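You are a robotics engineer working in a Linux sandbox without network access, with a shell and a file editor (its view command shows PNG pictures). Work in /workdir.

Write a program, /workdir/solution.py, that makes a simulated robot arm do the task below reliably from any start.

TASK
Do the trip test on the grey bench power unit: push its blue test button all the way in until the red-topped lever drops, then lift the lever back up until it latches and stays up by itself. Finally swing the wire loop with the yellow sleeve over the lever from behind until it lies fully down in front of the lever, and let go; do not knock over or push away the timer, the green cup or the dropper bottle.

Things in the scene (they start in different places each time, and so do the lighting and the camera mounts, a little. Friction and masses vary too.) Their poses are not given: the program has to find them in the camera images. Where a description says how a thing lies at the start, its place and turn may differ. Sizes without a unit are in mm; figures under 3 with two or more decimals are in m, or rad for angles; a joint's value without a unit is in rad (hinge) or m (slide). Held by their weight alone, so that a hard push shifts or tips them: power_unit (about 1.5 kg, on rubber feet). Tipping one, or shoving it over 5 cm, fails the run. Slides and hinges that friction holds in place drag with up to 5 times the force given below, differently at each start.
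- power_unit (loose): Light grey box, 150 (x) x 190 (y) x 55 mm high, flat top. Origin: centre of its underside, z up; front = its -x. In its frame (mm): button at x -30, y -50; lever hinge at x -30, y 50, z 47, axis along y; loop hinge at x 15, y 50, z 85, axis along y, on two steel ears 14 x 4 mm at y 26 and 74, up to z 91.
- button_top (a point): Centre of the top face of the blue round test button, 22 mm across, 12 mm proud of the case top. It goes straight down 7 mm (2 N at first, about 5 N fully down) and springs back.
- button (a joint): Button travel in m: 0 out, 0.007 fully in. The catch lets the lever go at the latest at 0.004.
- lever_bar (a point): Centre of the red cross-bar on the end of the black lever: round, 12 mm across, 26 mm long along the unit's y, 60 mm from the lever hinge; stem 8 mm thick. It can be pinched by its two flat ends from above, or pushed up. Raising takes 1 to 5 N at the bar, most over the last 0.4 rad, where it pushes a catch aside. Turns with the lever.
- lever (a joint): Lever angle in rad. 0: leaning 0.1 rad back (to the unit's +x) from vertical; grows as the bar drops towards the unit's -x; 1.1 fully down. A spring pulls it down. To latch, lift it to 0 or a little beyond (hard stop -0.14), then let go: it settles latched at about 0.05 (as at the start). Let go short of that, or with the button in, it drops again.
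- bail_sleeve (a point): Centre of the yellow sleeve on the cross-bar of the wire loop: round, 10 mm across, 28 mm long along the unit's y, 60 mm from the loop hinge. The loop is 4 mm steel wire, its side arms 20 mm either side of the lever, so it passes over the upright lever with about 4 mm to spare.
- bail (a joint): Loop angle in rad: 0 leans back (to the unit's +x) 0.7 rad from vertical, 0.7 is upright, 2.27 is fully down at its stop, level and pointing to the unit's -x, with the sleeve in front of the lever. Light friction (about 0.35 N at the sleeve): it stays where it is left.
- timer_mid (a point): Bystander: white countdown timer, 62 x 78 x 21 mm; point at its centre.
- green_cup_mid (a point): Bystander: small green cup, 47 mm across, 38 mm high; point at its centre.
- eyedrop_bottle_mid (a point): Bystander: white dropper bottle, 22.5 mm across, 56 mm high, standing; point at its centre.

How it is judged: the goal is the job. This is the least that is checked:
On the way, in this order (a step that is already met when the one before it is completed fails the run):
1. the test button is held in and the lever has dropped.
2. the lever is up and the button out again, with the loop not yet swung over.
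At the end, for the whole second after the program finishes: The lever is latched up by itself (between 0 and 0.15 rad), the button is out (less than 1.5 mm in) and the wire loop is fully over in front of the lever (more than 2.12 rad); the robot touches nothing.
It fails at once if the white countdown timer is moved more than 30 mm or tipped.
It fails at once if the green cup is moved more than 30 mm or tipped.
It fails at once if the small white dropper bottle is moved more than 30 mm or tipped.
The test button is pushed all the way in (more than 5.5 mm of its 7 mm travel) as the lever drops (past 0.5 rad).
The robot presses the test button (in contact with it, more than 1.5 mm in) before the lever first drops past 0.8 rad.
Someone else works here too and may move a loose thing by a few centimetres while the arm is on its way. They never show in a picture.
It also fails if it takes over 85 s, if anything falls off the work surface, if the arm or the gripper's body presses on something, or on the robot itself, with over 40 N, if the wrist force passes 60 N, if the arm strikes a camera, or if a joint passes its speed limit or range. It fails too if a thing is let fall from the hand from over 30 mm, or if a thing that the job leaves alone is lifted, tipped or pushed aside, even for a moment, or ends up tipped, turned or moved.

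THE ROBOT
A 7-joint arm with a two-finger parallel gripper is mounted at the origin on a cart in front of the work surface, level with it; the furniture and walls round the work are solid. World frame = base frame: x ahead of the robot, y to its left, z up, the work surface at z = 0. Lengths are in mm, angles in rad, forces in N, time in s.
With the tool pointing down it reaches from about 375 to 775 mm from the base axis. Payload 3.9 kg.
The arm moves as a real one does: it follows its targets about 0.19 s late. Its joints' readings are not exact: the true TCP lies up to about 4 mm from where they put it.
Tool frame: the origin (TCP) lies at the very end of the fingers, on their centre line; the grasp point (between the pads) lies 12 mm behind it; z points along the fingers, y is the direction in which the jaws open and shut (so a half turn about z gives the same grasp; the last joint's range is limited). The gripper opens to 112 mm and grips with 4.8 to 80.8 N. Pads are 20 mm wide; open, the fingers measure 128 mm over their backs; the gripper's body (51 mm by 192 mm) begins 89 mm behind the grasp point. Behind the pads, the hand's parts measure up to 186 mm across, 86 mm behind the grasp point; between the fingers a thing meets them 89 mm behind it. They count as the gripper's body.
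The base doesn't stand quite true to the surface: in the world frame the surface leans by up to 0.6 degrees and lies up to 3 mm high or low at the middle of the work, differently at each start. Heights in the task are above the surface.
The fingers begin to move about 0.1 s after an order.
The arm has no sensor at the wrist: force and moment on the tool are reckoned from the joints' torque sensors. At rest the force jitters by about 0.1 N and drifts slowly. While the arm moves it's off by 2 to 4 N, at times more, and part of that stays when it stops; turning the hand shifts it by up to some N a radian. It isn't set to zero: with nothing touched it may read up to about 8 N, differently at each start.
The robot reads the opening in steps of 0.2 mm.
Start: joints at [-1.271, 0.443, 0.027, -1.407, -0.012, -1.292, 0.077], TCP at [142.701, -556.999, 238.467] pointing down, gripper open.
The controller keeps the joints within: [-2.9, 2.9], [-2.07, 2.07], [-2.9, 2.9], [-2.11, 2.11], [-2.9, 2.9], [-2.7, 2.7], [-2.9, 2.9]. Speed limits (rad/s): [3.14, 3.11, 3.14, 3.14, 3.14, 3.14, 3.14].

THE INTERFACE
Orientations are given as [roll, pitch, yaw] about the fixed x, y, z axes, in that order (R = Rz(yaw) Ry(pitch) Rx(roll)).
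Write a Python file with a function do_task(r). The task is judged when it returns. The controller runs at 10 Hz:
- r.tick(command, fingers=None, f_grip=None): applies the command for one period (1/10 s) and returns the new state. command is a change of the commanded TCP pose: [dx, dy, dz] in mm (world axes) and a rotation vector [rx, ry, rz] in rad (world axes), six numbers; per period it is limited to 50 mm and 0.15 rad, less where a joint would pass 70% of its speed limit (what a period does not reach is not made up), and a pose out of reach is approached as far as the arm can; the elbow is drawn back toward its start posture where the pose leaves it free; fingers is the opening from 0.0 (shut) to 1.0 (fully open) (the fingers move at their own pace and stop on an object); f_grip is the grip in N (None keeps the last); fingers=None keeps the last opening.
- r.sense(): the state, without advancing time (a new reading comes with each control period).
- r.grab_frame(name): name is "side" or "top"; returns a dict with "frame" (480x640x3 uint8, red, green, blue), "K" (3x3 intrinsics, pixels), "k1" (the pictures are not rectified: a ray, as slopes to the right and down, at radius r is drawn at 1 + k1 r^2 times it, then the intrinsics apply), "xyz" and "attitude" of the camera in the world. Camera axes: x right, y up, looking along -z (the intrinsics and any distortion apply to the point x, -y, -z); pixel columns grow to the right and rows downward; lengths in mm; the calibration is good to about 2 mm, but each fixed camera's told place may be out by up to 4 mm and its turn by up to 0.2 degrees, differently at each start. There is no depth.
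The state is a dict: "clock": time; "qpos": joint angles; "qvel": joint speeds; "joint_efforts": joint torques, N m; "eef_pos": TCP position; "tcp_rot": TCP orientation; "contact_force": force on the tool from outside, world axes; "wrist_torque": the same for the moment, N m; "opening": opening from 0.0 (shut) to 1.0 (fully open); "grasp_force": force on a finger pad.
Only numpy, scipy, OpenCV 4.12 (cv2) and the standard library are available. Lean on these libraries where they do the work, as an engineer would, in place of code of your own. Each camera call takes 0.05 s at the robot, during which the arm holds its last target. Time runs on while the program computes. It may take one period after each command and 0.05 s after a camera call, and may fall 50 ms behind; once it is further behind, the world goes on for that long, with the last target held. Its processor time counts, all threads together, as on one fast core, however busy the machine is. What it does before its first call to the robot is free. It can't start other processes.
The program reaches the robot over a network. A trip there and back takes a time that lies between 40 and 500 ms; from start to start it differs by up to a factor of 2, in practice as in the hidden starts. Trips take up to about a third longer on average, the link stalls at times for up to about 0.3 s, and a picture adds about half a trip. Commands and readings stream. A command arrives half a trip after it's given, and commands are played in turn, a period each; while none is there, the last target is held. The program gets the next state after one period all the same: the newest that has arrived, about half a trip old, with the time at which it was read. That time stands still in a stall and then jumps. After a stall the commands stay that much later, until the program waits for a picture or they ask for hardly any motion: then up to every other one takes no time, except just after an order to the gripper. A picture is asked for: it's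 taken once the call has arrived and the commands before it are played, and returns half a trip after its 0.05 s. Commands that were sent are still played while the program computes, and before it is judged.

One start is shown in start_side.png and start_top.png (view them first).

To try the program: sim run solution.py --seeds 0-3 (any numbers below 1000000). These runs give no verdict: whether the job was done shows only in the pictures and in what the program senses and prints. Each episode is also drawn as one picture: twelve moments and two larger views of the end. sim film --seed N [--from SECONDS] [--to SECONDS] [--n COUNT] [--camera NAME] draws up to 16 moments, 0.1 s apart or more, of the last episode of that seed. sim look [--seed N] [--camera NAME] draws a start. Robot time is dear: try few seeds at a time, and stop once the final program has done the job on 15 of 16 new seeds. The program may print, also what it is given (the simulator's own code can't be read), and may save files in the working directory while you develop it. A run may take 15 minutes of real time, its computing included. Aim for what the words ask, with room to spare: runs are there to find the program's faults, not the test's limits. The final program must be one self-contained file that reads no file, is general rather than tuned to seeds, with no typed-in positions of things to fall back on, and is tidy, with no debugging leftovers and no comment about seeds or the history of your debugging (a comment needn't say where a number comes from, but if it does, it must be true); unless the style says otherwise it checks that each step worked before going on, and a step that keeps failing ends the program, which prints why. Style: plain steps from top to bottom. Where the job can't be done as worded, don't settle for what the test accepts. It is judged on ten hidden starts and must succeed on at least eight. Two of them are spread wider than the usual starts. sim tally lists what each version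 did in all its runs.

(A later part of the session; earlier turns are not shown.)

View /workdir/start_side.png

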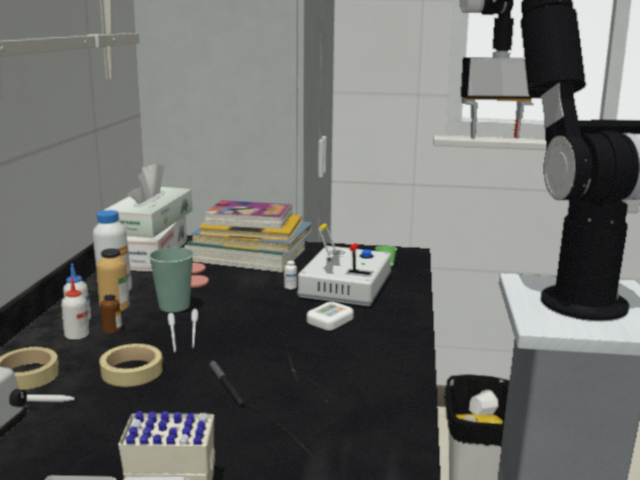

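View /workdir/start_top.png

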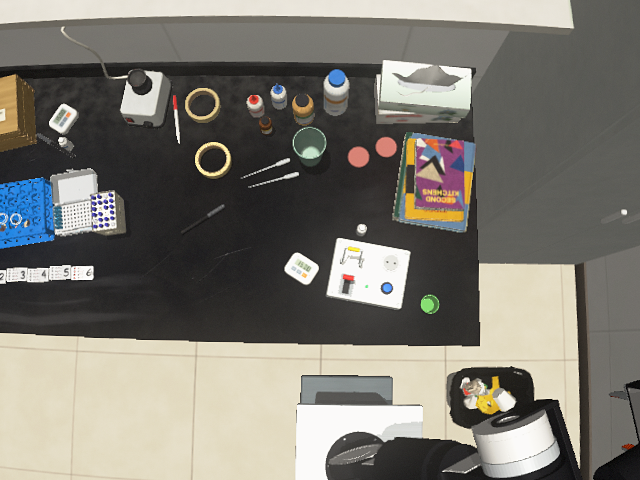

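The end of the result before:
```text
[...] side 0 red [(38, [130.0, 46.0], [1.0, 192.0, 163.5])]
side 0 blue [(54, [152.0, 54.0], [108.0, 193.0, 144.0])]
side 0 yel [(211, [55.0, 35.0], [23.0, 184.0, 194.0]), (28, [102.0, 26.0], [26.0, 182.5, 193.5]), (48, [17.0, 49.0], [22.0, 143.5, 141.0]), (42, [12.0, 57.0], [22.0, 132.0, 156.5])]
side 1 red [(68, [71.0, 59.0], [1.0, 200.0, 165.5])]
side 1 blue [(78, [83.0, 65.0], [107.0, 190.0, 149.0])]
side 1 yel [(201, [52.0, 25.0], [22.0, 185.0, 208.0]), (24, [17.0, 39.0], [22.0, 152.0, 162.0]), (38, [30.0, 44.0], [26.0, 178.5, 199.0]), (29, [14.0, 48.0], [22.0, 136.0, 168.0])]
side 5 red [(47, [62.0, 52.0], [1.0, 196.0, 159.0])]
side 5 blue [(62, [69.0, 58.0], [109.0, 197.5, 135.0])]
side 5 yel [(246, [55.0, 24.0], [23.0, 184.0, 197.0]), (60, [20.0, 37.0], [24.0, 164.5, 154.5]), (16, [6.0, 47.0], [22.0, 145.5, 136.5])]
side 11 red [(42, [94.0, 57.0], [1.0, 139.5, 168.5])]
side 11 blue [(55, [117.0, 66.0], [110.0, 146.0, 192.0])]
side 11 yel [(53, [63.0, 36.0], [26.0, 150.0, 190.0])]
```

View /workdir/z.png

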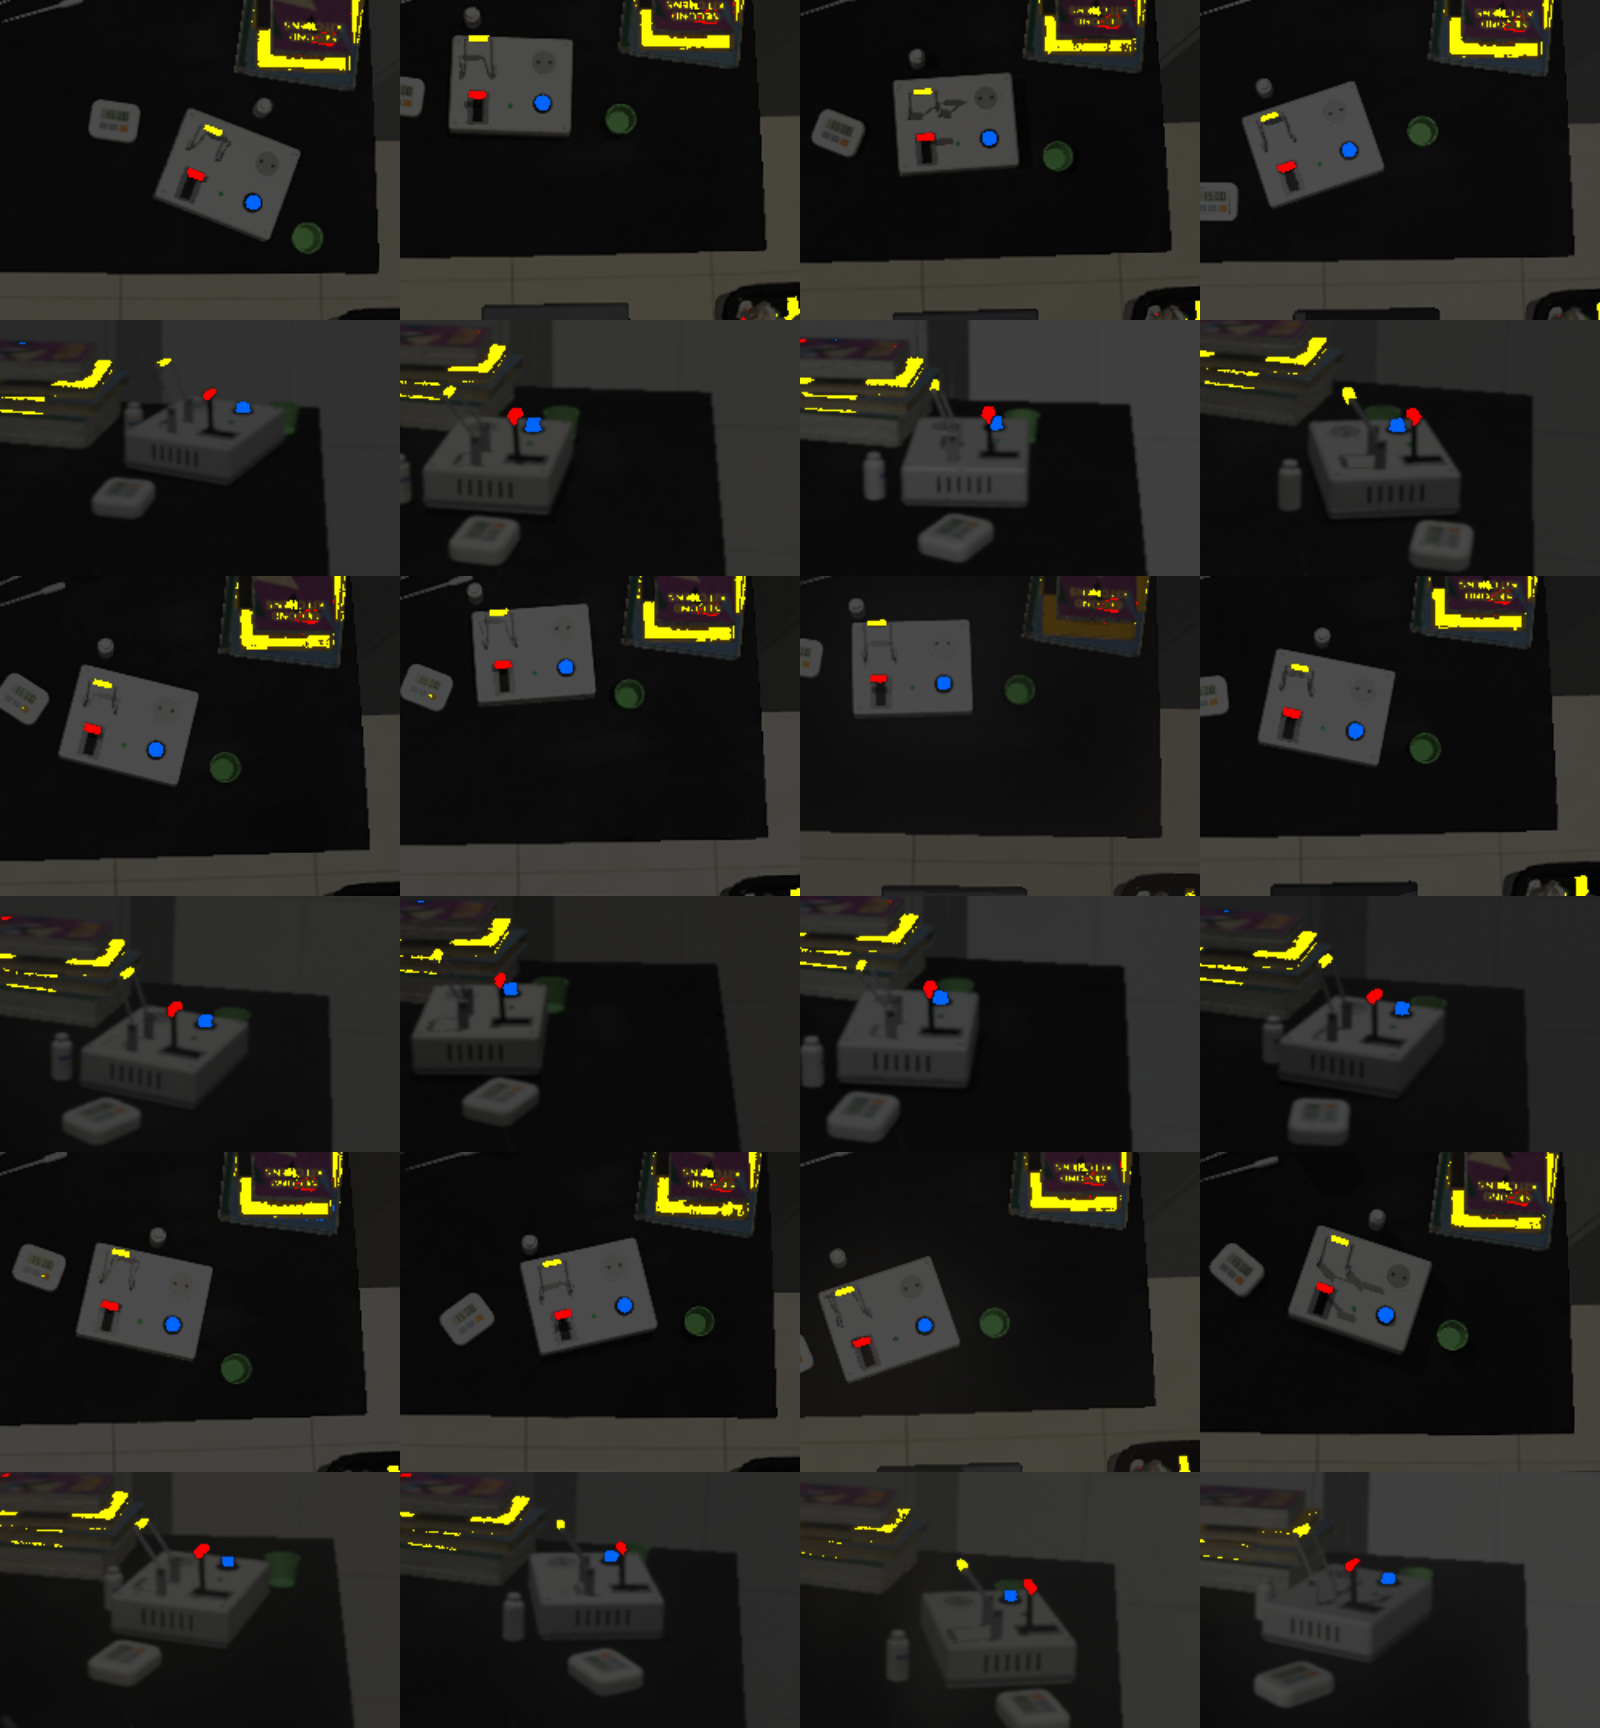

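```bash
cd /workdir; cat > lib.py <<'E'
import itertools
import cv2
import numpy as np
from scipy.optimize import least_squares
from scipy.spatial.transform import Rotation

BUTTON = np.array([-30.0, -50.0, 67.0])
HUES = {"red": (0, 9), "blue": (108, 10), "yellow": (28, 5)}
def bar_at(a): return np.array([-30-60*np.sin(a-.1),50,47+60*np.cos(a-.1)])
def sleeve_at(a): return np.array([15-60*np.sin(a-.7),50,85+60*np.cos(a-.7)])
def to_world(pose,p): return Rotation.from_euler('z',pose[2]).apply(p)+[pose[0],pose[1],0]
def project(v,p):
    c=Rotation.from_euler('xyz',v['attitude']).inv().apply(p-v['xyz'])
    s=np.array([c[0],-c[1]])/-c[2]
    return v['K'][:2,:2]@(s*(1+v['k1']*s@s))+v['K'][:2,2]
def back(v,px,z):
    s=cv2.undistortPoints(np.array([[px]],float),v['K'],np.array([v['k1'],0,0,0])).ravel()
    d=Rotation.from_euler('xyz',v['attitude']).apply([s[0],-s[1],-1])
    return v['xyz']+d*(z-v['xyz'][2])/d[2]
def blobs(v,colour):
    hsv=cv2.cvtColor(v['frame'],cv2.COLOR_RGB2HSV).astype(int)
    h,w=HUES[colour]
    chroma=np.ptp(v['frame'],axis=2).astype(float)
    m=(abs((hsv[...,0]-h+90)%180-90)<=w)&(hsv[...,1]>70)&(chroma>40)
    n,l,st,c=cv2.connectedComponentsWithStats(m.astype('u1'))
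    out=[]
    for i in range(1,n):
        if 12<=st[i,4]<=200:
            y,x=np.nonzero(l==i); out.append(np.average([x,y],axis=1,weights=chroma[y,x]-30))
    return out
def locate(v):
    best=None
    for b,r,y in itertools.product(*[blobs(v,c) for c in('blue','red','yellow')]):
        B,R,Y=back(v,b,66),back(v,r,107),back(v,y,131)
        if abs(np.linalg.norm((B-R)[:2])-100)>12 or np.linalg.norm(Y-R)>110: continue
        yaw=np.arctan2(*(R-B)[1::-1])-np.pi/2
        f=lambda q:np.r_[project(v,to_world(q,BUTTON-[0,0,1]))-b,project(v,to_world(q,bar_at(.05)))-r,project(v,to_world(q,sleeve_at(q[3])))-y]
        s=least_squares(f,[*(B+R)[:2]/2,yaw,0])
        if best is None or s.cost<best.cost: best=s
    return best.x,best.fun
E
python3 -c "
from lib import *
import pickle,glob
for p in sorted(glob.glob('d/cap*pk')):
    o=pickle.load(open(p,'rb'))
    for t,s in (o[:2],o[2:]):
        q,f=locate(t);print(q.round(3),f.round(2))
        for c,P in(('red',bar_at(.05)),('blue',BUTTON-[0,0,4]),('yellow',sleeve_at(q[3]))):
            e=project(s,to_world(q,P));print(c,min((b-e for b in blobs(s,c)),key=np.linalg.norm).round(2))
"
cat > rec.py <<'E'

import pickle as _pk, time as _tm
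class _Rec:
    def __init__(s,r): s.r=r; s.t=[]; s.f=[]
    def tick(s,c,fingers=None,f_grip=None):
        st=s.r.tick(c,fingers=fingers,f_grip=f_grip); s.t.append((np.array(c,float),st)); return st
    def sense(s): return s.r.sense()
    def grab_frame(s,n):
        f=s.r.grab_frame(n); s.f.append((n,s.r.sense(),f)); return f
_do=do_task
def do_task(r):
    R=_Rec(r)
    try: _do(R)
    finally:
        n='d/run_%d.pk'%(_tm.time()*1000%1e8); _pk.dump((R.t,R.f),open(n,'wb')); print(n)
E
cat > ex1.py <<'E'
def do_task(r):
    q,_=locate(r.grab_frame('top')); r.grab_frame('side'); print(q)
    s=r.sense(); cur=np.r_[s['eef_pos'],s['tcp_rot'][2]]
    def go(p,yaw,n,wait=0):
        nonlocal cur
        g=np.r_[p,yaw];a=cur.copy()
        for i in range(1,n+1):
            u=i/n;u=u*u*(3-2*u);nx=a+(g-a)*u;d=nx-cur;cur=nx
            r.tick([*d[:3],0,0,d[3]],fingers=0,f_grip=20)
        for i in range(wait): r.tick(np.zeros(6))
        s=r.sense();print(round(s['clock'],2),(s['eef_pos']-cur[:3]).round(2),s['tcp_rot'].round(3),s['contact_force'].round(2))
    go([400,-300,240],-.6,16,6)
    r.grab_frame('top');r.grab_frame('side')
    go(to_world(q,BUTTON+[0,0,130]),q[2],14,6)
    r.grab_frame('top');r.grab_frame('side')
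    go(to_world(q,BUTTON+[0,0,15]),q[2],12,8)
    r.grab_frame('top');r.grab_frame('side')
    f0=r.sense()['contact_force']
    for i in range(26):
        go(cur[:3]-[0,0,1.5 if i<6 else 1],q[2],1,5)
        if r.sense()['contact_force'][2]-f0[2]>14:break
    r.grab_frame('side')
    go(cur[:3]+[0,0,90],q[2],10,6)
    r.grab_frame('side')
    go(to_world(q,[-110,50,150]),q[2],10,6)
    r.grab_frame('top');r.grab_frame('side')
E
cat lib.py ex1.py rec.py > t.py; sim run t.py --seeds 0
```

```text
[ 5.67378e+02  1.00395e+02 -5.40000e-02  2.00000e-02] [ 0.01 -0.09 -0.12  0.07  0.1   0.01]
red [-0.61 -2.4 ]
blue [-0.39 -1.43]
yellow [ 0.41 -2.53]
[ 5.67386e+02  1.00395e+02 -5.40000e-02  2.00000e-02] [ 0.02 -0.08 -0.12  0.07  0.1   0.01]
red [-0.6 -2.4]
blue [-0.41 -1.42]
yellow [ 0.43 -2.51]
[ 4.59175e+02 -6.21510e+01 -3.77000e-01  2.98000e-01] [ 0.08  0.06 -0.05 -0.05 -0.03 -0.01]
red [1.58 1.69]
blue [1.23 2.5 ]
yellow [1.88 1.33]
[ 4.5918e+02 -6.2169e+01 -3.7700e-01  2.9800e-01] [ 0.09  0.05 -0.06 -0.05 -0.02 -0.01]
red [1.58 1.69]
blue [1.27 2.49]
yellow [1.88 1.33]
seed 0: ran (24.67 s, 0.14 s of it while the program computed)
  peaks (forces smoothed over 0.04 s; joint_speed as a share of its limit): {'wrist_N': 22.79, 'joint_speed': 0.15}
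  printed:
    [ 4.59175263e+02 -6.21514970e+01 -3.76821432e-01  2.98141416e-01]
    2.69 [-0.32 -1.35  1.51] [ 3.138e+00 -3.000e-03 -5.990e-01] [-2.66  0.78 -3.9 ]
    5.22 [-1.05 -0.19  1.36] [ 3.141e+00 -1.000e-03 -3.780e-01] [-5.54 -0.56 -2.93]
    7.67 [-1.54 -0.14  0.06] [ 3.141e+00  2.000e-03 -3.770e-01] [-2.73  1.42 -3.57]
    8.78 [-0.19 -0.36  0.63] [ 3.141e+00  1.000e-03 -3.770e-01] [-2.71  0.94 -3.25]
    9.37 [-0.31 -0.35  0.55] [ 3.141e+00  1.000e-03 -3.770e-01] [-3.38  0.96 -2.66]
    9.96 [-0.14 -0.35  0.63] [ 3.142  0.    -0.377] [-3.55 -0.88 -1.71]
    10.56 [ 0.06 -0.37  0.73] [-3.142  0.    -0.377] [-3.89  0.52 -1.77]
    11.16 [ 0.17 -0.4   0.79] [-3.142 -0.    -0.377] [-4.34  0.39 -2.68]
    11.78 [-0.06 -0.34  0.66] [ 3.142  0.    -0.377] [-4.19  0.6  -2.8 ]
    12.38 [ 0.27 -0.39  0.78] [-3.141 -0.    -0.377] [-4.48  0.82 -3.2 ]
    12.94 [ 0.16 -0.39  0.73] [-3.142 -0.    -0.377] [-3.58  0.87 -3.01]
    13.57 [ 0.09 -0.37  0.7 ] [-3.142 -0.    -0.377] [-5.03  1.   -2.64]
    14.16 [ 0.11 -0.37  0.85] [-3.142 -0.    -0.377] [-5.89  1.63 -0.01]
    14.77 [ 0.12 -0.34  0.78] [-3.142  0.    -0.377] [-6.64  1.49 -0.32]
    15.38 [ 0.52 -0.48  0.84] [-3.141e+00 -1.000e-03 -3.770e-01] [-6.98  0.35 -1.21]
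    15.97 [ 1.15 -0.58  1.05] [-3.141e+00 -2.000e-03 -3.770e-01] [-6.18  1.24  0.04]
    16.57 [ 1.06 -0.55  0.88] [-3.141e+00 -2.000e-03 -3.770e-01] [-2.33  0.19  0.33]
    17.16 [ 0.07 -0.28  0.71] [-3.141  0.    -0.377] [-1.47  0.24  1.2 ]
    17.77 [ 0.06 -0.29  0.68] [-3.141 -0.    -0.377] [-2.02  0.74  0.36]
    18.38 [ 0.06 -0.3   1.  ] [-3.141  0.    -0.377] [-2.63  1.38  5.97]
    18.96 [ 0.12 -0.36  1.77] [-3.141 -0.    -0.377] [-4.88  2.61 17.55]
    20.86 [-0.29 -0.32  0.17] [ 3.141e+00  1.000e-03 -3.770e-01] [-2.78  0.33 -3.47]
    22.69 [ 0.17 -0.36  0.77] [ 3.141 -0.    -0.376] [-3.81  0.43 -3.65]
    d/run_21418404.pk
seed 0 drawn, picture: /workdir/pics/film_3_0.png
1 run
```

```bash
cd /workdir; cat > show.py <<'E'
import sys,pickle,cv2,numpy as np
T,F=pickle.load(open(sys.argv[1],'rb'))
t=[]
for n,s,f in F:
    im=f['frame'][...,::-1]
    im=im[170:370,250:490] if n=='top' else im[130:330,230:470]
    im=cv2.resize(im,None,fx=2,fy=2,interpolation=cv2.INTER_CUBIC); cv2.putText(im,'%.1f'%s['clock'],(5,20),0,.7,(0,255,0),2); t.append(im)
while len(t)%4:t.append(t[0]*0)
cv2.imwrite('z.png',np.vstack([np.hstack(t[i:i+4]) for i in range(0,len(t),4)]))
E
python3 show.py d/run_21418404.pk
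```

View /workdir/z.png

View /workdir/pics/film_3_0.png

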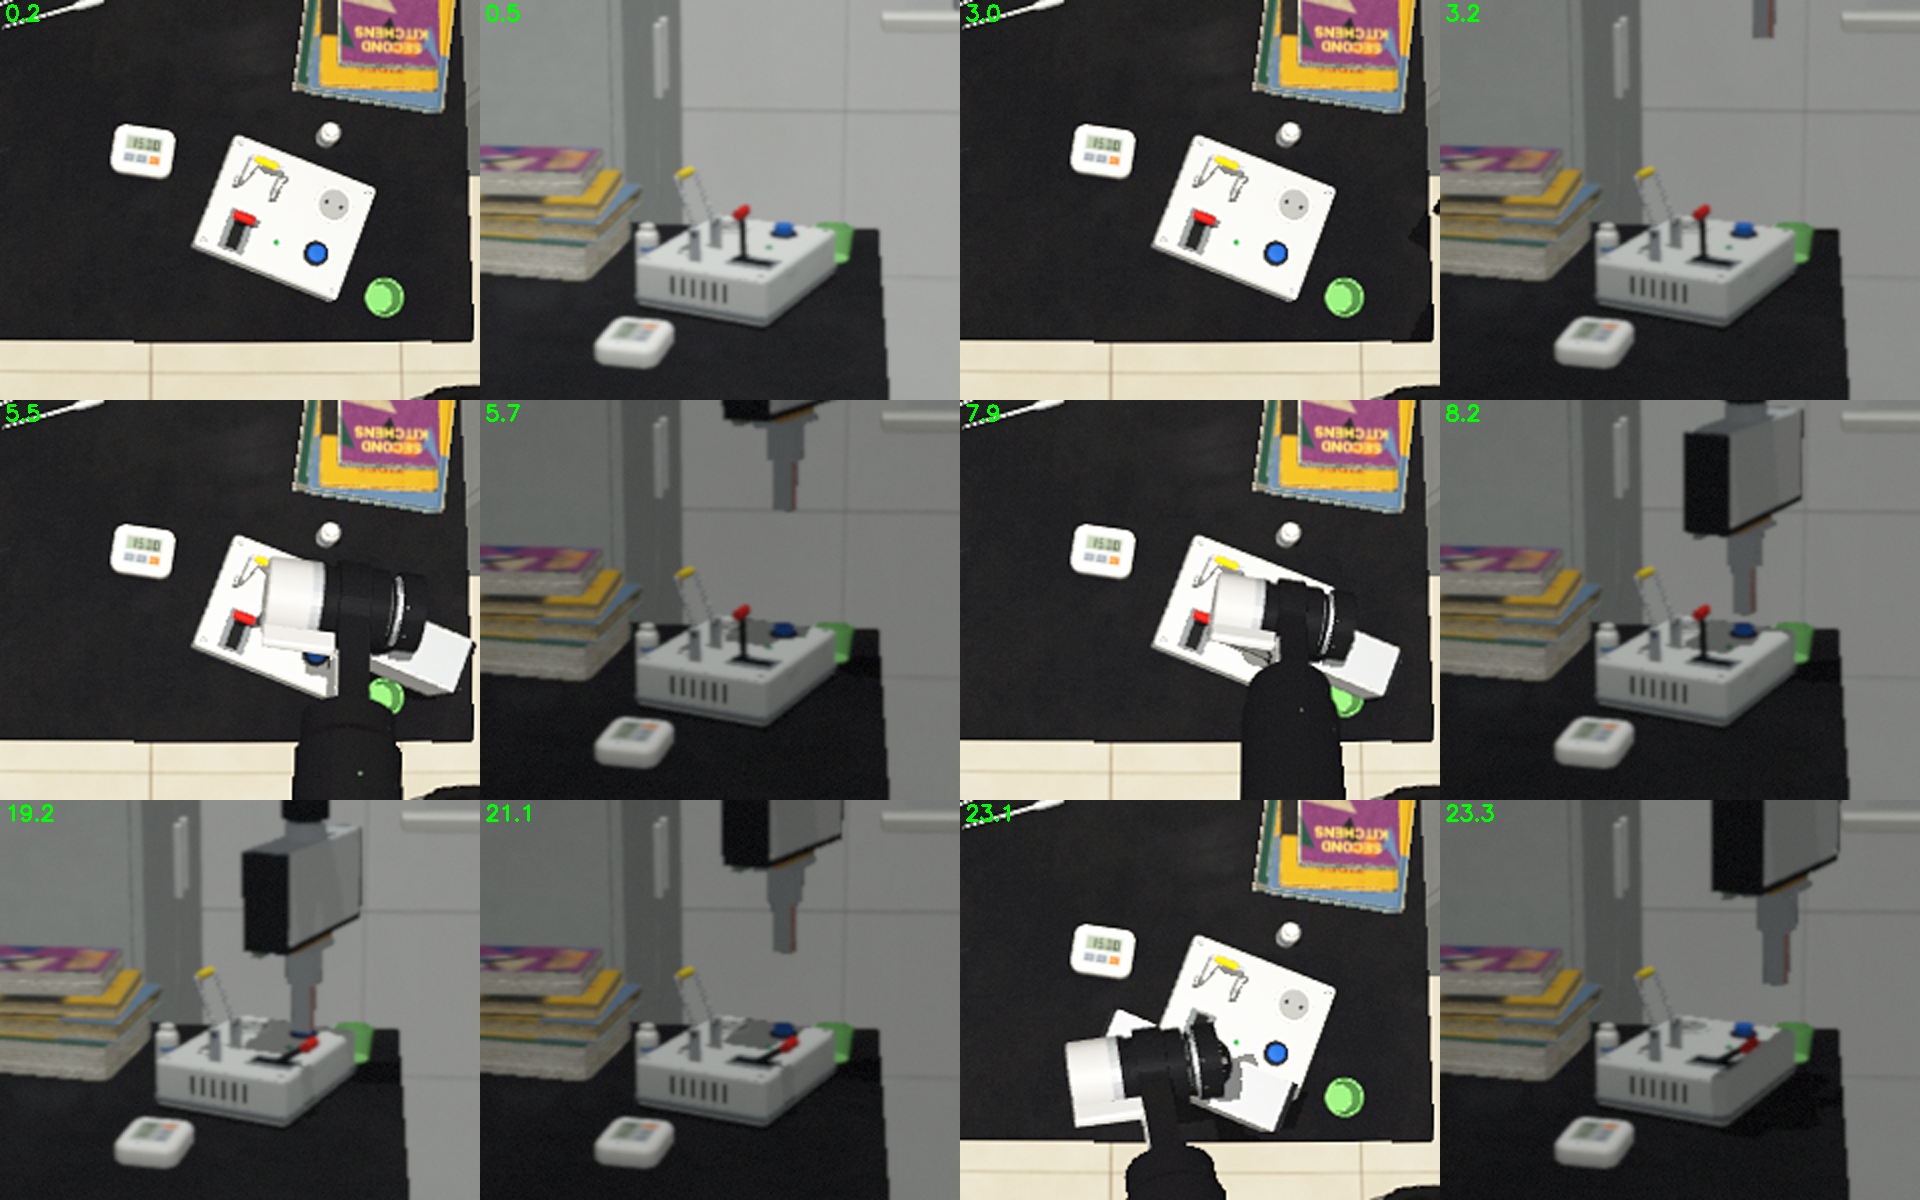

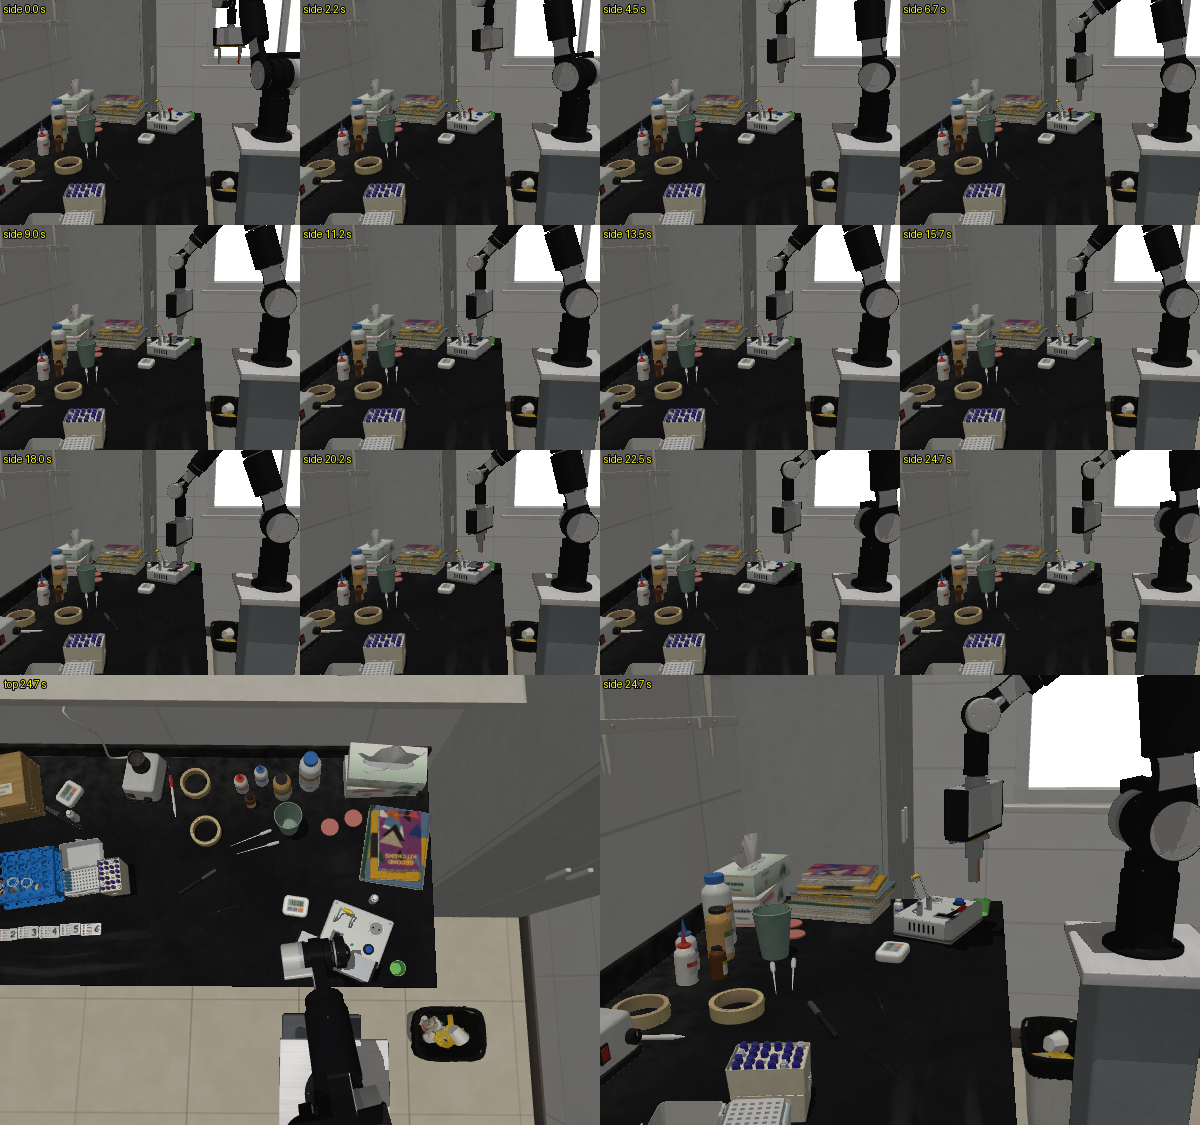

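```bash
cd /workdir; python3 -c "
import pickle,numpy as np
np.set_printoptions(precision=2,suppress=True,linewidth=170)
T,F=pickle.load(open('d/run_21418404.pk','rb'))
for n,s,f in F: print(s['eef_pos'],np.hypot(*s['eef_pos'][:2]).round(),s['qpos'],s['opening'])
c=np.array([142.67,-556.63,237.84])
for i,(d,s) in enumerate(T):
    c=c+d[:3]
    if 36<i<82 or i>150: print(i,round(s['clock'],2),c,s['eef_pos']-c,s['contact_force'])
"
```

```text
[ 142.65 -556.65  237.85] 575.0 [-1.27  0.44  0.03 -1.41 -0.01 -1.29  0.08] 1.0000089206066012
[ 142.69 -556.64  237.85] 575.0 [-1.27  0.44  0.03 -1.41 -0.01 -1.29  0.08] 1.0000089206066012
[ 399.83 -300.79  240.69] 500.0 [-0.7   0.27  0.16 -1.65 -0.05 -1.23  0.08] 0.004228367528991971
[ 400.04 -300.43  240.64] 500.0 [-0.69  0.27  0.16 -1.65 -0.04 -1.23  0.08] 0.004228367528991971
[411.69 -97.85 198.28] 423.0 [-0.25  0.15  0.12 -1.92 -0.02 -1.07  0.26] 0.004228367528991971
[412.57 -97.86 197.63] 424.0 [-0.24  0.16  0.12 -1.91 -0.02 -1.07  0.26] 0.004228367528991971
[411.64 -97.79  82.05] 423.0 [-0.14  0.34 -0.01 -2.04  0.   -0.76  0.23] 0.004228367528991971
[412.63 -97.88  82.43] 424.0 [-0.13  0.35 -0.01 -2.04  0.01 -0.76  0.23] 0.004228367528991971
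[412.95 -97.95  62.75] 424.0 [-0.05  0.4  -0.11 -2.03  0.07 -0.71  0.17] 0.004228367528991971
[412.78 -98.02 151.51] 424.0 [-0.04  0.26 -0.12 -1.94  0.04 -0.95  0.2 ] 0.004228367528991971
[375.08  24.41 150.93] 376.0 [ 0.25  0.16 -0.09 -2.06  0.02 -0.92  0.53] 0.004228367528991971
[374.92  23.92 150.99] 376.0 [ 0.25  0.16 -0.09 -2.06  0.02 -0.92  0.53] 0.004228367528991971
37 4.82 [412.86 -97.6  196.99] [-0.88 -8.51  2.3 ] [-4.51  0.26 -3.64]
38 4.92 [412.86 -97.6  196.99] [ 0.4  -1.7   1.31] [-3.94  1.2  -3.78]
39 5.01 [412.86 -97.6  196.99] [0.78 0.44 1.27] [-5.18  0.6  -4.57]
40 5.12 [412.86 -97.6  196.99] [-0.15  0.03  1.33] [-5.24 -0.03 -3.86]
41 5.22 [412.86 -97.6  196.99] [-1.03 -0.2   1.36] [-5.54 -0.56 -2.93]
42 5.8 [412.86 -97.6  194.73] [-0.16 -0.27  2.84] [-5.05 -0.34 -3.8 ]
43 5.91 [412.86 -97.6  188.47] [-0.07 -0.35  9.09] [-4.87 -0.31 -3.7 ]
44 6.0 [412.86 -97.6  179.02] [ 0.18 -0.37 18.24] [-4.67  0.22 -3.65]
45 6.11 [412.86 -97.6  167.18] [ 2.04 -0.73 28.54] [-5.2   1.29 -4.24]
46 6.19 [412.86 -97.6  153.73] [ 3.4  -0.95 38.24] [-3.4  -0.16 -2.99]
47 6.3 [412.86 -97.6  139.49] [ 2.16 -0.69 42.67] [-4.37  1.28 -3.1 ]
48 6.41 [412.86 -97.6  125.25] [ 1.32 -0.49 44.38] [-4.04 -0.28 -2.39]
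49 6.48 [412.86 -97.6  111.81] [ 1.22 -0.43 48.28] [-4.47  0.48 -1.84]
50 6.61 [412.86 -97.6   99.96] [ 1.26 -0.33 43.14] [-4.65  0.49 -3.05]
51 6.69 [412.86 -97.6   90.51] [ 1.2  -0.36 41.03] [-3.76  1.79 -3.59]
52 6.81 [412.86 -97.6   84.26] [ 1.08 -0.55 31.73] [-5.94  0.81 -3.73]
53 6.89 [412.86 -97.6   81.99] [ 0.94 -0.38 23.94] [-4.78  1.64 -2.27]
54 7.0 [412.86 -97.6   81.99] [ 0.58 -0.35 13.04] [-5.47  0.57 -4.16]
55 7.1 [412.86 -97.6   81.99] [ 0.18 -0.31  6.14] [-5.48  1.18 -3.24]
56 7.2 [412.86 -97.6   81.99] [ 0.06 -0.32  2.6 ] [-4.32  1.95 -2.98]
57 7.31 [412.86 -97.6   81.99] [ 0.17 -0.34  1.36] [-3.65  0.91 -3.46]
58 7.38 [412.86 -97.6   81.99] [ 0.02 -0.37  1.04] [-3.67  0.65 -3.24]
59 7.51 [412.86 -97.6   81.99] [-0.55 -0.27  0.62] [-3.22  0.92 -3.5 ]
60 7.61 [412.86 -97.6   81.99] [-1.14 -0.21  0.29] [-2.85  1.15 -3.51]
61 7.67 [412.86 -97.6   81.99] [-1.52 -0.14  0.07] [-2.73  1.42 -3.57]
62 8.27 [412.86 -97.6   80.49] [-0.05 -0.34  2.02] [-2.86  1.47 -3.24]
63 8.38 [412.86 -97.6   80.49] [ 0.05 -0.36  2.07] [-2.86  1.18 -3.18]
64 8.45 [412.86 -97.6   80.49] [-0.16 -0.33  1.82] [-2.9   1.4  -2.64]
65 8.52 [412.86 -97.6   80.49] [-0.2  -0.32  1.39] [-2.63  0.93 -2.92]
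66 8.68 [412.86 -97.6   80.49] [-0.46 -0.35  0.57] [-3.13  0.92 -3.08]
67 8.78 [412.86 -97.6   80.49] [-0.17 -0.36  0.64] [-2.71  0.94 -3.25]
68 8.88 [412.86 -97.6   78.99] [-0.07 -0.33  2.16] [-3.05  1.04 -3.22]
69 8.97 [412.86 -97.6   78.99] [-0.08 -0.33  2.17] [-3.07  0.79 -3.07]
70 9.07 [412.86 -97.6   78.99] [ 0.17 -0.39  2.1 ] [-3.46  0.58 -2.98]
71 9.16 [412.86 -97.6   78.99] [ 0.23 -0.43  1.62] [-3.41  0.99 -3.01]
72 9.28 [412.86 -97.6   78.99] [-0.   -0.35  0.87] [-3.79  0.82 -1.9 ]
73 9.37 [412.86 -97.6   78.99] [-0.29 -0.36  0.56] [-3.38  0.96 -2.66]
74 9.45 [412.86 -97.6   77.49] [ 0.02 -0.37  2.14] [-3.74  0.7  -2.66]
75 9.57 [412.86 -97.6   77.49] [ 0.08 -0.36  2.16] [-3.54  0.52 -2.81]
76 9.68 [412.86 -97.6   77.49] [ 0.06 -0.34  2.11] [-3.67 -0.02 -2.58]
77 9.78 [412.86 -97.6   77.49] [ 0.24 -0.38  1.52] [-3.65 -0.39 -2.75]
78 9.87 [412.86 -97.6   77.49] [ 0.12 -0.37  0.96] [-3.45 -0.15 -2.51]
79 9.96 [412.86 -97.6   77.49] [-0.12 -0.36  0.64] [-3.55 -0.88 -1.71]
80 10.05 [412.86 -97.6   75.99] [-0.28 -0.31  2.02] [-4.4  -0.5  -2.11]
81 10.18 [412.86 -97.6   75.99] [ 0.12 -0.39  2.17] [-3.3  -0.19 -1.72]
151 17.16 [412.86 -97.6   63.99] [ 0.09 -0.29  0.72] [-1.47  0.24  1.2 ]
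152 17.27 [412.86 -97.6   62.99] [ 0.09 -0.28  1.66] [-1.39  0.37  0.99]
153 17.38 [412.86 -97.6   62.99] [ 0.09 -0.29  1.66] [-1.3   0.31  1.05]
154 17.48 [412.86 -97.6   62.99] [ 0.07 -0.3   1.6 ] [-1.66  0.34  1.04]
155 17.57 [412.86 -97.6   62.99] [ 0.11 -0.29  1.3 ] [-2.04  0.29  0.35]
156 17.68 [412.86 -97.6   62.99] [ 0.11 -0.29  0.82] [-1.98  0.11  0.09]
157 17.77 [412.86 -97.6   62.99] [ 0.08 -0.3   0.68] [-2.02  0.74  0.36]
158 17.86 [412.86 -97.6   61.99] [ 0.08 -0.3   1.65] [-2.07  0.94  0.26]
159 17.98 [412.86 -97.6   61.99] [ 0.09 -0.3   1.66] [-2.02  0.97  0.47]
160 18.05 [412.86 -97.6   61.99] [ 0.09 -0.31  1.63] [-1.87  1.02  0.57]
161 18.16 [412.86 -97.6   61.99] [ 0.08 -0.33  1.34] [-2.36  1.4   0.49]
162 18.27 [412.86 -97.6   61.99] [ 0.09 -0.29  1.01] [-2.81  1.64  6.21]
163 18.38 [412.86 -97.6   61.99] [ 0.08 -0.31  1.01] [-2.63  1.38  5.97]
164 18.38 [412.86 -97.6   60.99] [ 0.08 -0.31  2.01] [-2.63  1.38  5.97]
165 18.54 [412.86 -97.6   60.99] [ 0.1  -0.33  2.01] [-3.    1.43  6.19]
166 18.68 [412.86 -97.6   60.99] [ 0.12 -0.29  2.02] [-2.84  1.33  5.89]
167 18.76 [412.86 -97.6   60.99] [ 0.11 -0.34  1.88] [-4.32  2.18 12.21]
168 18.88 [412.86 -97.6   60.99] [ 0.12 -0.32  1.79] [-4.81  2.64 17.02]
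169 18.96 [412.86 -97.6   60.99] [ 0.14 -0.37  1.78] [-4.88  2.61 17.55]
170 19.34 [412.86 -97.6   63.51] [ 0.13 -0.35 -0.74] [-4.96  2.82 18.07]
171 19.47 [412.86 -97.6   70.35] [ 0.12 -0.37 -7.57] [-4.97  2.77 18.04]
172 19.54 [412.86 -97.6   80.43] [  0.11  -0.38 -17.66] [-4.55  2.81 17.59]
173 19.64 [412.86 -97.6   92.67] [ -0.    -0.31 -29.78] [ 1.05  1.5  11.08]
174 19.77 [412.86 -97.6  105.99] [ -4.2    0.67 -38.82] [-1.97 -0.25 -1.39]
175 19.86 [412.86 -97.6  119.31] [ -5.85   1.26 -43.23] [-5.41  0.54 -4.5 ]
176 19.97 [412.86 -97.6  131.55] [ -3.82   0.8  -41.01] [-4.87  0.87 -2.56]
177 20.07 [412.86 -97.6  141.63] [ -3.36   0.82 -37.97] [-3.61  1.93 -2.82]
178 20.16 [412.86 -97.6  148.47] [ -3.16   0.83 -33.11] [-3.78  0.27 -3.39]
179 20.25 [412.86 -97.6  150.99] [ -2.98   0.85 -24.84] [-4.5   0.14 -4.32]
180 20.37 [412.86 -97.6  150.99] [ -1.93   0.37 -13.17] [-5.22 -1.9  -2.55]
181 20.43 [412.86 -97.6  150.99] [-1.21  0.16 -7.92] [-2.59 -0.81 -3.63]
182 20.56 [412.86 -97.6  150.99] [-0.49 -0.07 -2.21] [-2.32 -0.25 -3.52]
183 20.66 [412.86 -97.6  150.99] [-0.42 -0.18 -0.64] [-2.23  0.36 -4.1 ]
184 20.76 [412.86 -97.6  150.99] [-0.36 -0.26 -0.08] [-2.55  0.53 -3.52]
185 20.86 [412.86 -97.6  150.99] [-0.27 -0.32  0.17] [-2.78  0.33 -3.47]
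186 21.21 [411.81 -94.17 150.96] [ 0.95 -3.89  0.61] [-3.29  0.61 -3.53]
187 21.31 [408.95 -84.87 150.89] [  3.84 -13.2    0.74] [-3.6   0.8  -3.66]
188 21.39 [404.74 -71.16 150.78] [  8.3  -26.43   1.24] [-3.42  0.06 -2.9 ]
189 21.49 [399.63 -54.51 150.64] [ 13.78 -40.1    2.56] [-3.41  0.95 -3.84]
190 21.61 [394.07 -36.39 150.49] [ 13.97 -48.92   2.2 ] [-4.25 -0.9  -4.35]
191 21.68 [388.5  -18.27 150.34] [ 16.49 -57.17   1.96] [-3.83 -0.14 -3.87]
192 21.81 [383.39  -1.62 150.21] [ 16.07 -54.1    2.02] [-2.96  0.56 -2.97]
193 21.91 [379.18  12.09 150.1 ] [ 15.19 -50.47   2.11] [-4.38 -0.58 -2.03]
194 22.01 [376.32  21.4  150.02] [ 12.85 -42.34   2.12] [-4.82  1.17 -2.99]
195 22.09 [375.27  24.82 149.99] [  9.8  -32.3    2.08] [-4.62  0.57 -3.34]
196 22.15 [375.27  24.82 149.99] [  7.2  -23.87   2.04] [-3.99  0.7  -3.46]
197 22.15 [375.27  24.82 149.99] [  7.2  -23.87   2.04] [-3.99  0.7  -3.46]
198 22.39 [375.27  24.82 149.99] [ 1.03 -3.55  1.4 ] [-4.18  1.6  -2.99]
199 22.51 [375.27  24.82 149.99] [ 0.32 -1.53  0.96] [-3.81  1.4  -2.95]
200 22.6 [375.27  24.82 149.99] [ 0.16 -0.97  0.79] [-3.88  0.78 -3.1 ]
201 22.69 [375.27  24.82 149.99] [ 0.19 -0.36  0.77] [-3.81  0.43 -3.65]
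```

```bash
cd /workdir; cat > kin.py <<'E'
import pickle,numpy as np
from scipy.spatial.transform import Rotation as R
np.set_printoptions(precision=2,suppress=True,linewidth=170)
T,F=pickle.load(open('d/run_21418404.pk','rb'))
def frames(q):
    M=np.eye(3);o=[]
    for a,s,x in zip('zyzyzyz',(1,1,1,-1,1,-1,1),q):
        M=M@R.from_euler(a,s*x).as_matrix();o.append(M)
    return o
A=[];b=[]
for d,s in T:
    o=frames(s['qpos'])
    A.append(np.c_[[0,0,1],o[1][:,2],o[2][:,0],o[3][:,2],o[3][:,0],o[5][:,2],o[5][:,0]]);b.append(s['eef_pos'])
print(o[6])
A=np.vstack(A);b=np.hstack(b);x=np.linalg.lstsq(A,b,rcond=None)[0];print(x,np.abs(A@x-b).max())
from scipy.optimize import fsolve
def q4(r,z,t):
    def f(q):
        o=frames([0,q[0],0,q[1],0,q[2],0]);p=np.c_[[0,0,1],o[1][:,2],o[2][:,0],o[3][:,2],o[3][:,0],o[5][:,2],o[5][:,0]]@x
        return p[0]-r,p[2]-z,100*(q[0]-q[1]-q[2]-np.pi-t)
    return fsolve(f,[.3,-2,-.8])[1]
for z in(70,100):
  for t in (0,.1,.2,.3): print(z,t,np.array([q4(r,z,t) for r in range(320,420,10)]))
E
python3 kin.py
python3 -c "
from lib import *
import pickle,glob
v=pickle.load(open(sorted(glob.glob('d/cap*pk'))[0],'rb'))[0]
for s in range(12):
    v['frame']=cv2.imread(f'd/top_{s}.png')[...,::-1].copy();print(s,locate(v)[0].round(2))
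"
```

```text
[[-0.93  0.37 -0.  ]
 [ 0.37  0.93 -0.  ]
 [-0.   -0.   -1.  ]]
[ 16.   355.79 -65.19 402.4   15.91 -14.84 -92.77] 44.22977325697349
70 0 [-2.32 -2.29 -2.26 -2.23 -2.21 -2.18 -2.15 -2.12 -2.09 -2.06]
70 0.1 [-2.32 -2.29 -2.26 -2.23 -2.2  -2.18 -2.15 -2.12 -2.09 -2.06]
70 0.2 [-2.31 -2.28 -2.25 -2.23 -2.2  -2.17 -2.14 -2.12 -2.09 -2.06]
70 0.3 [-2.3  -2.27 -2.25 -2.22 -2.19 -2.16 -2.14 -2.11 -2.08 -2.05]
100 0 [-2.3  -2.27 -2.24 -2.22 -2.19 -2.16 -2.13 -2.11 -2.08 -2.05]
100 0.1 [-2.29 -2.27 -2.24 -2.21 -2.19 -2.16 -2.13 -2.1  -2.07 -2.05]
100 0.2 [-2.28 -2.26 -2.23 -2.2  -2.18 -2.15 -2.12 -2.1  -2.07 -2.04]
100 0.3 [-2.27 -2.25 -2.22 -2.19 -2.17 -2.14 -2.11 -2.09 -2.06 -2.03]
0 [ 4.2551e+02 -7.8200e+01 -4.0000e-01  2.8000e-01]
1 [ 5.6738e+02  1.0040e+02 -5.0000e-02  2.0000e-02]
2 [5.0677e+02 3.2120e+01 4.0000e-02 3.5000e-01]
3 [4.7526e+02 1.0005e+02 3.0000e-01 1.2000e-01]
4 [ 4.678e+02  7.456e+01 -2.700e-01  3.200e-01]
5 [5.8039e+02 6.5510e+01 5.0000e-02 1.6000e-01]
6 [ 5.5786e+02  9.9690e+01 -0.0000e+00  5.0000e-02]
7 [ 4.9398e+02  7.6210e+01 -2.2000e-01  3.4000e-01]
8 [ 4.6771e+02  4.9380e+01 -2.4000e-01  9.0000e-02]
9 [ 4.7446e+02 -1.7080e+01  1.9000e-01  1.2000e-01]
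10 [ 600.86 -131.55   -3.03    0.8 ]
11 [ 4.8698e+02  2.5490e+01 -3.5000e-01  2.1000e-01]
```

```bash
cd /workdir; cat > kin.py <<'E'
import pickle,numpy as np,itertools
from scipy.spatial.transform import Rotation as R
np.set_printoptions(precision=2,suppress=True,linewidth=170)
T,F=pickle.load(open('d/run_21418404.pk','rb'))
for s3,s5,s7 in itertools.product((1,-1),repeat=3):
  def frames(q):
    M=np.eye(3);o=[]
    for a,s,x in zip('zyzyzyz',(1,1,s3,-1,s5,-1,s7),q):
        M=M@R.from_euler(a,s*x).as_matrix();o.append(M)
    return o
  A=[];b=[];e=0
  for d,s in T:
    o=frames(s['qpos']);e=max(e,np.linalg.norm(o[6][:,2]-R.from_euler('xyz',s['tcp_rot']).as_matrix()[:,2]))
    A.append(np.c_[[0,0,1],o[0][:,0],o[1][:,2],o[2][:,0],o[3][:,2],o[3][:,0],o[5][:,2],o[0][:,1],o[2][:,1],o[4][:,1]]);b.append(s['eef_pos'])
  A=np.vstack(A);b=np.hstack(b);x=np.linalg.lstsq(A,b,rcond=None)[0];print(s3,s5,s7,round(e,3),x,np.abs(A@x-b).max())
E
python3 kin.py
python3 -c "
from lib import *
import pickle,glob
v=pickle.load(open(sorted(glob.glob('d/cap*pk'))[0],'rb'))[0]
v['frame']=cv2.imread(f'd/top_10.png')[...,::-1].copy();print(locate(v))
for c in HUES: print(c,np.round(blobs(v,c)).tolist())
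"
```

```text
1 1 1 0.0 [276.63  -0.   465.62  -0.   386.9    0.   351.41  76.4  -68.71 -46.3 ] 7.958078640513122e-13
1 1 -1 0.0 [276.63  -0.   465.62  -0.   386.9    0.   351.41  76.4  -68.71 -46.3 ] 7.958078640513122e-13
1 -1 1 0.103 [ -75.21    0.37  465.24   -0.63  385.86   -1.82    1.44   79.92 -167.46   49.1 ] 4.993734354724438
1 -1 -1 0.103 [ -75.21    0.37  465.24   -0.63  385.86   -1.82    1.44   79.92 -167.46   49.1 ] 4.993734354724438
-1 1 1 0.104 [-1153.03   123.15   466.65  -103.52   343.14    -8.91 -1016.86  -116.65   476.93  -383.26] 35.53558499661105
-1 1 -1 0.104 [-1153.03   123.15   466.65  -103.52   343.14    -8.91 -1016.86  -116.65   476.93  -383.26] 35.53558499661105
-1 -1 1 0.008 [ -280.49   511.09   500.27  -422.61   246.35    -1.64    33.61   -65.44 -1267.55  1295.95] 69.264627725759
-1 -1 -1 0.008 [ -280.49   511.09   500.27  -422.61   246.35    -1.64    33.61   -65.44 -1267.55  1295.95] 69.264627725759
(array([ 600.8633803 , -131.54781982,   -3.0272634 ,    0.80462687]), array([-0.21580817,  0.08351304,  0.3628227 , -0.11397081, -0.14588573,
        0.02844347]))
red [[238.0, 95.0], [160.0, 101.0], [243.0, 106.0], [388.0, 105.0], [115.0, 121.0], [418.0, 132.0], [440.0, 132.0], [432.0, 181.0], [441.0, 179.0], [417.0, 182.0], [433.0, 189.0], [288.0, 288.0], [461.0, 376.0], [617.0, 420.0]]
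blue [[262.0, 84.0], [408.0, 125.0], [416.0, 141.0], [446.0, 184.0], [391.0, 197.0], [328.0, 278.0]]
yellow [[196.0, 102.0], [173.0, 96.0], [174.0, 109.0], [397.0, 145.0], [201.0, 157.0], [452.0, 170.0], [403.0, 197.0], [439.0, 200.0], [426.0, 202.0], [277.0, 256.0]]
```

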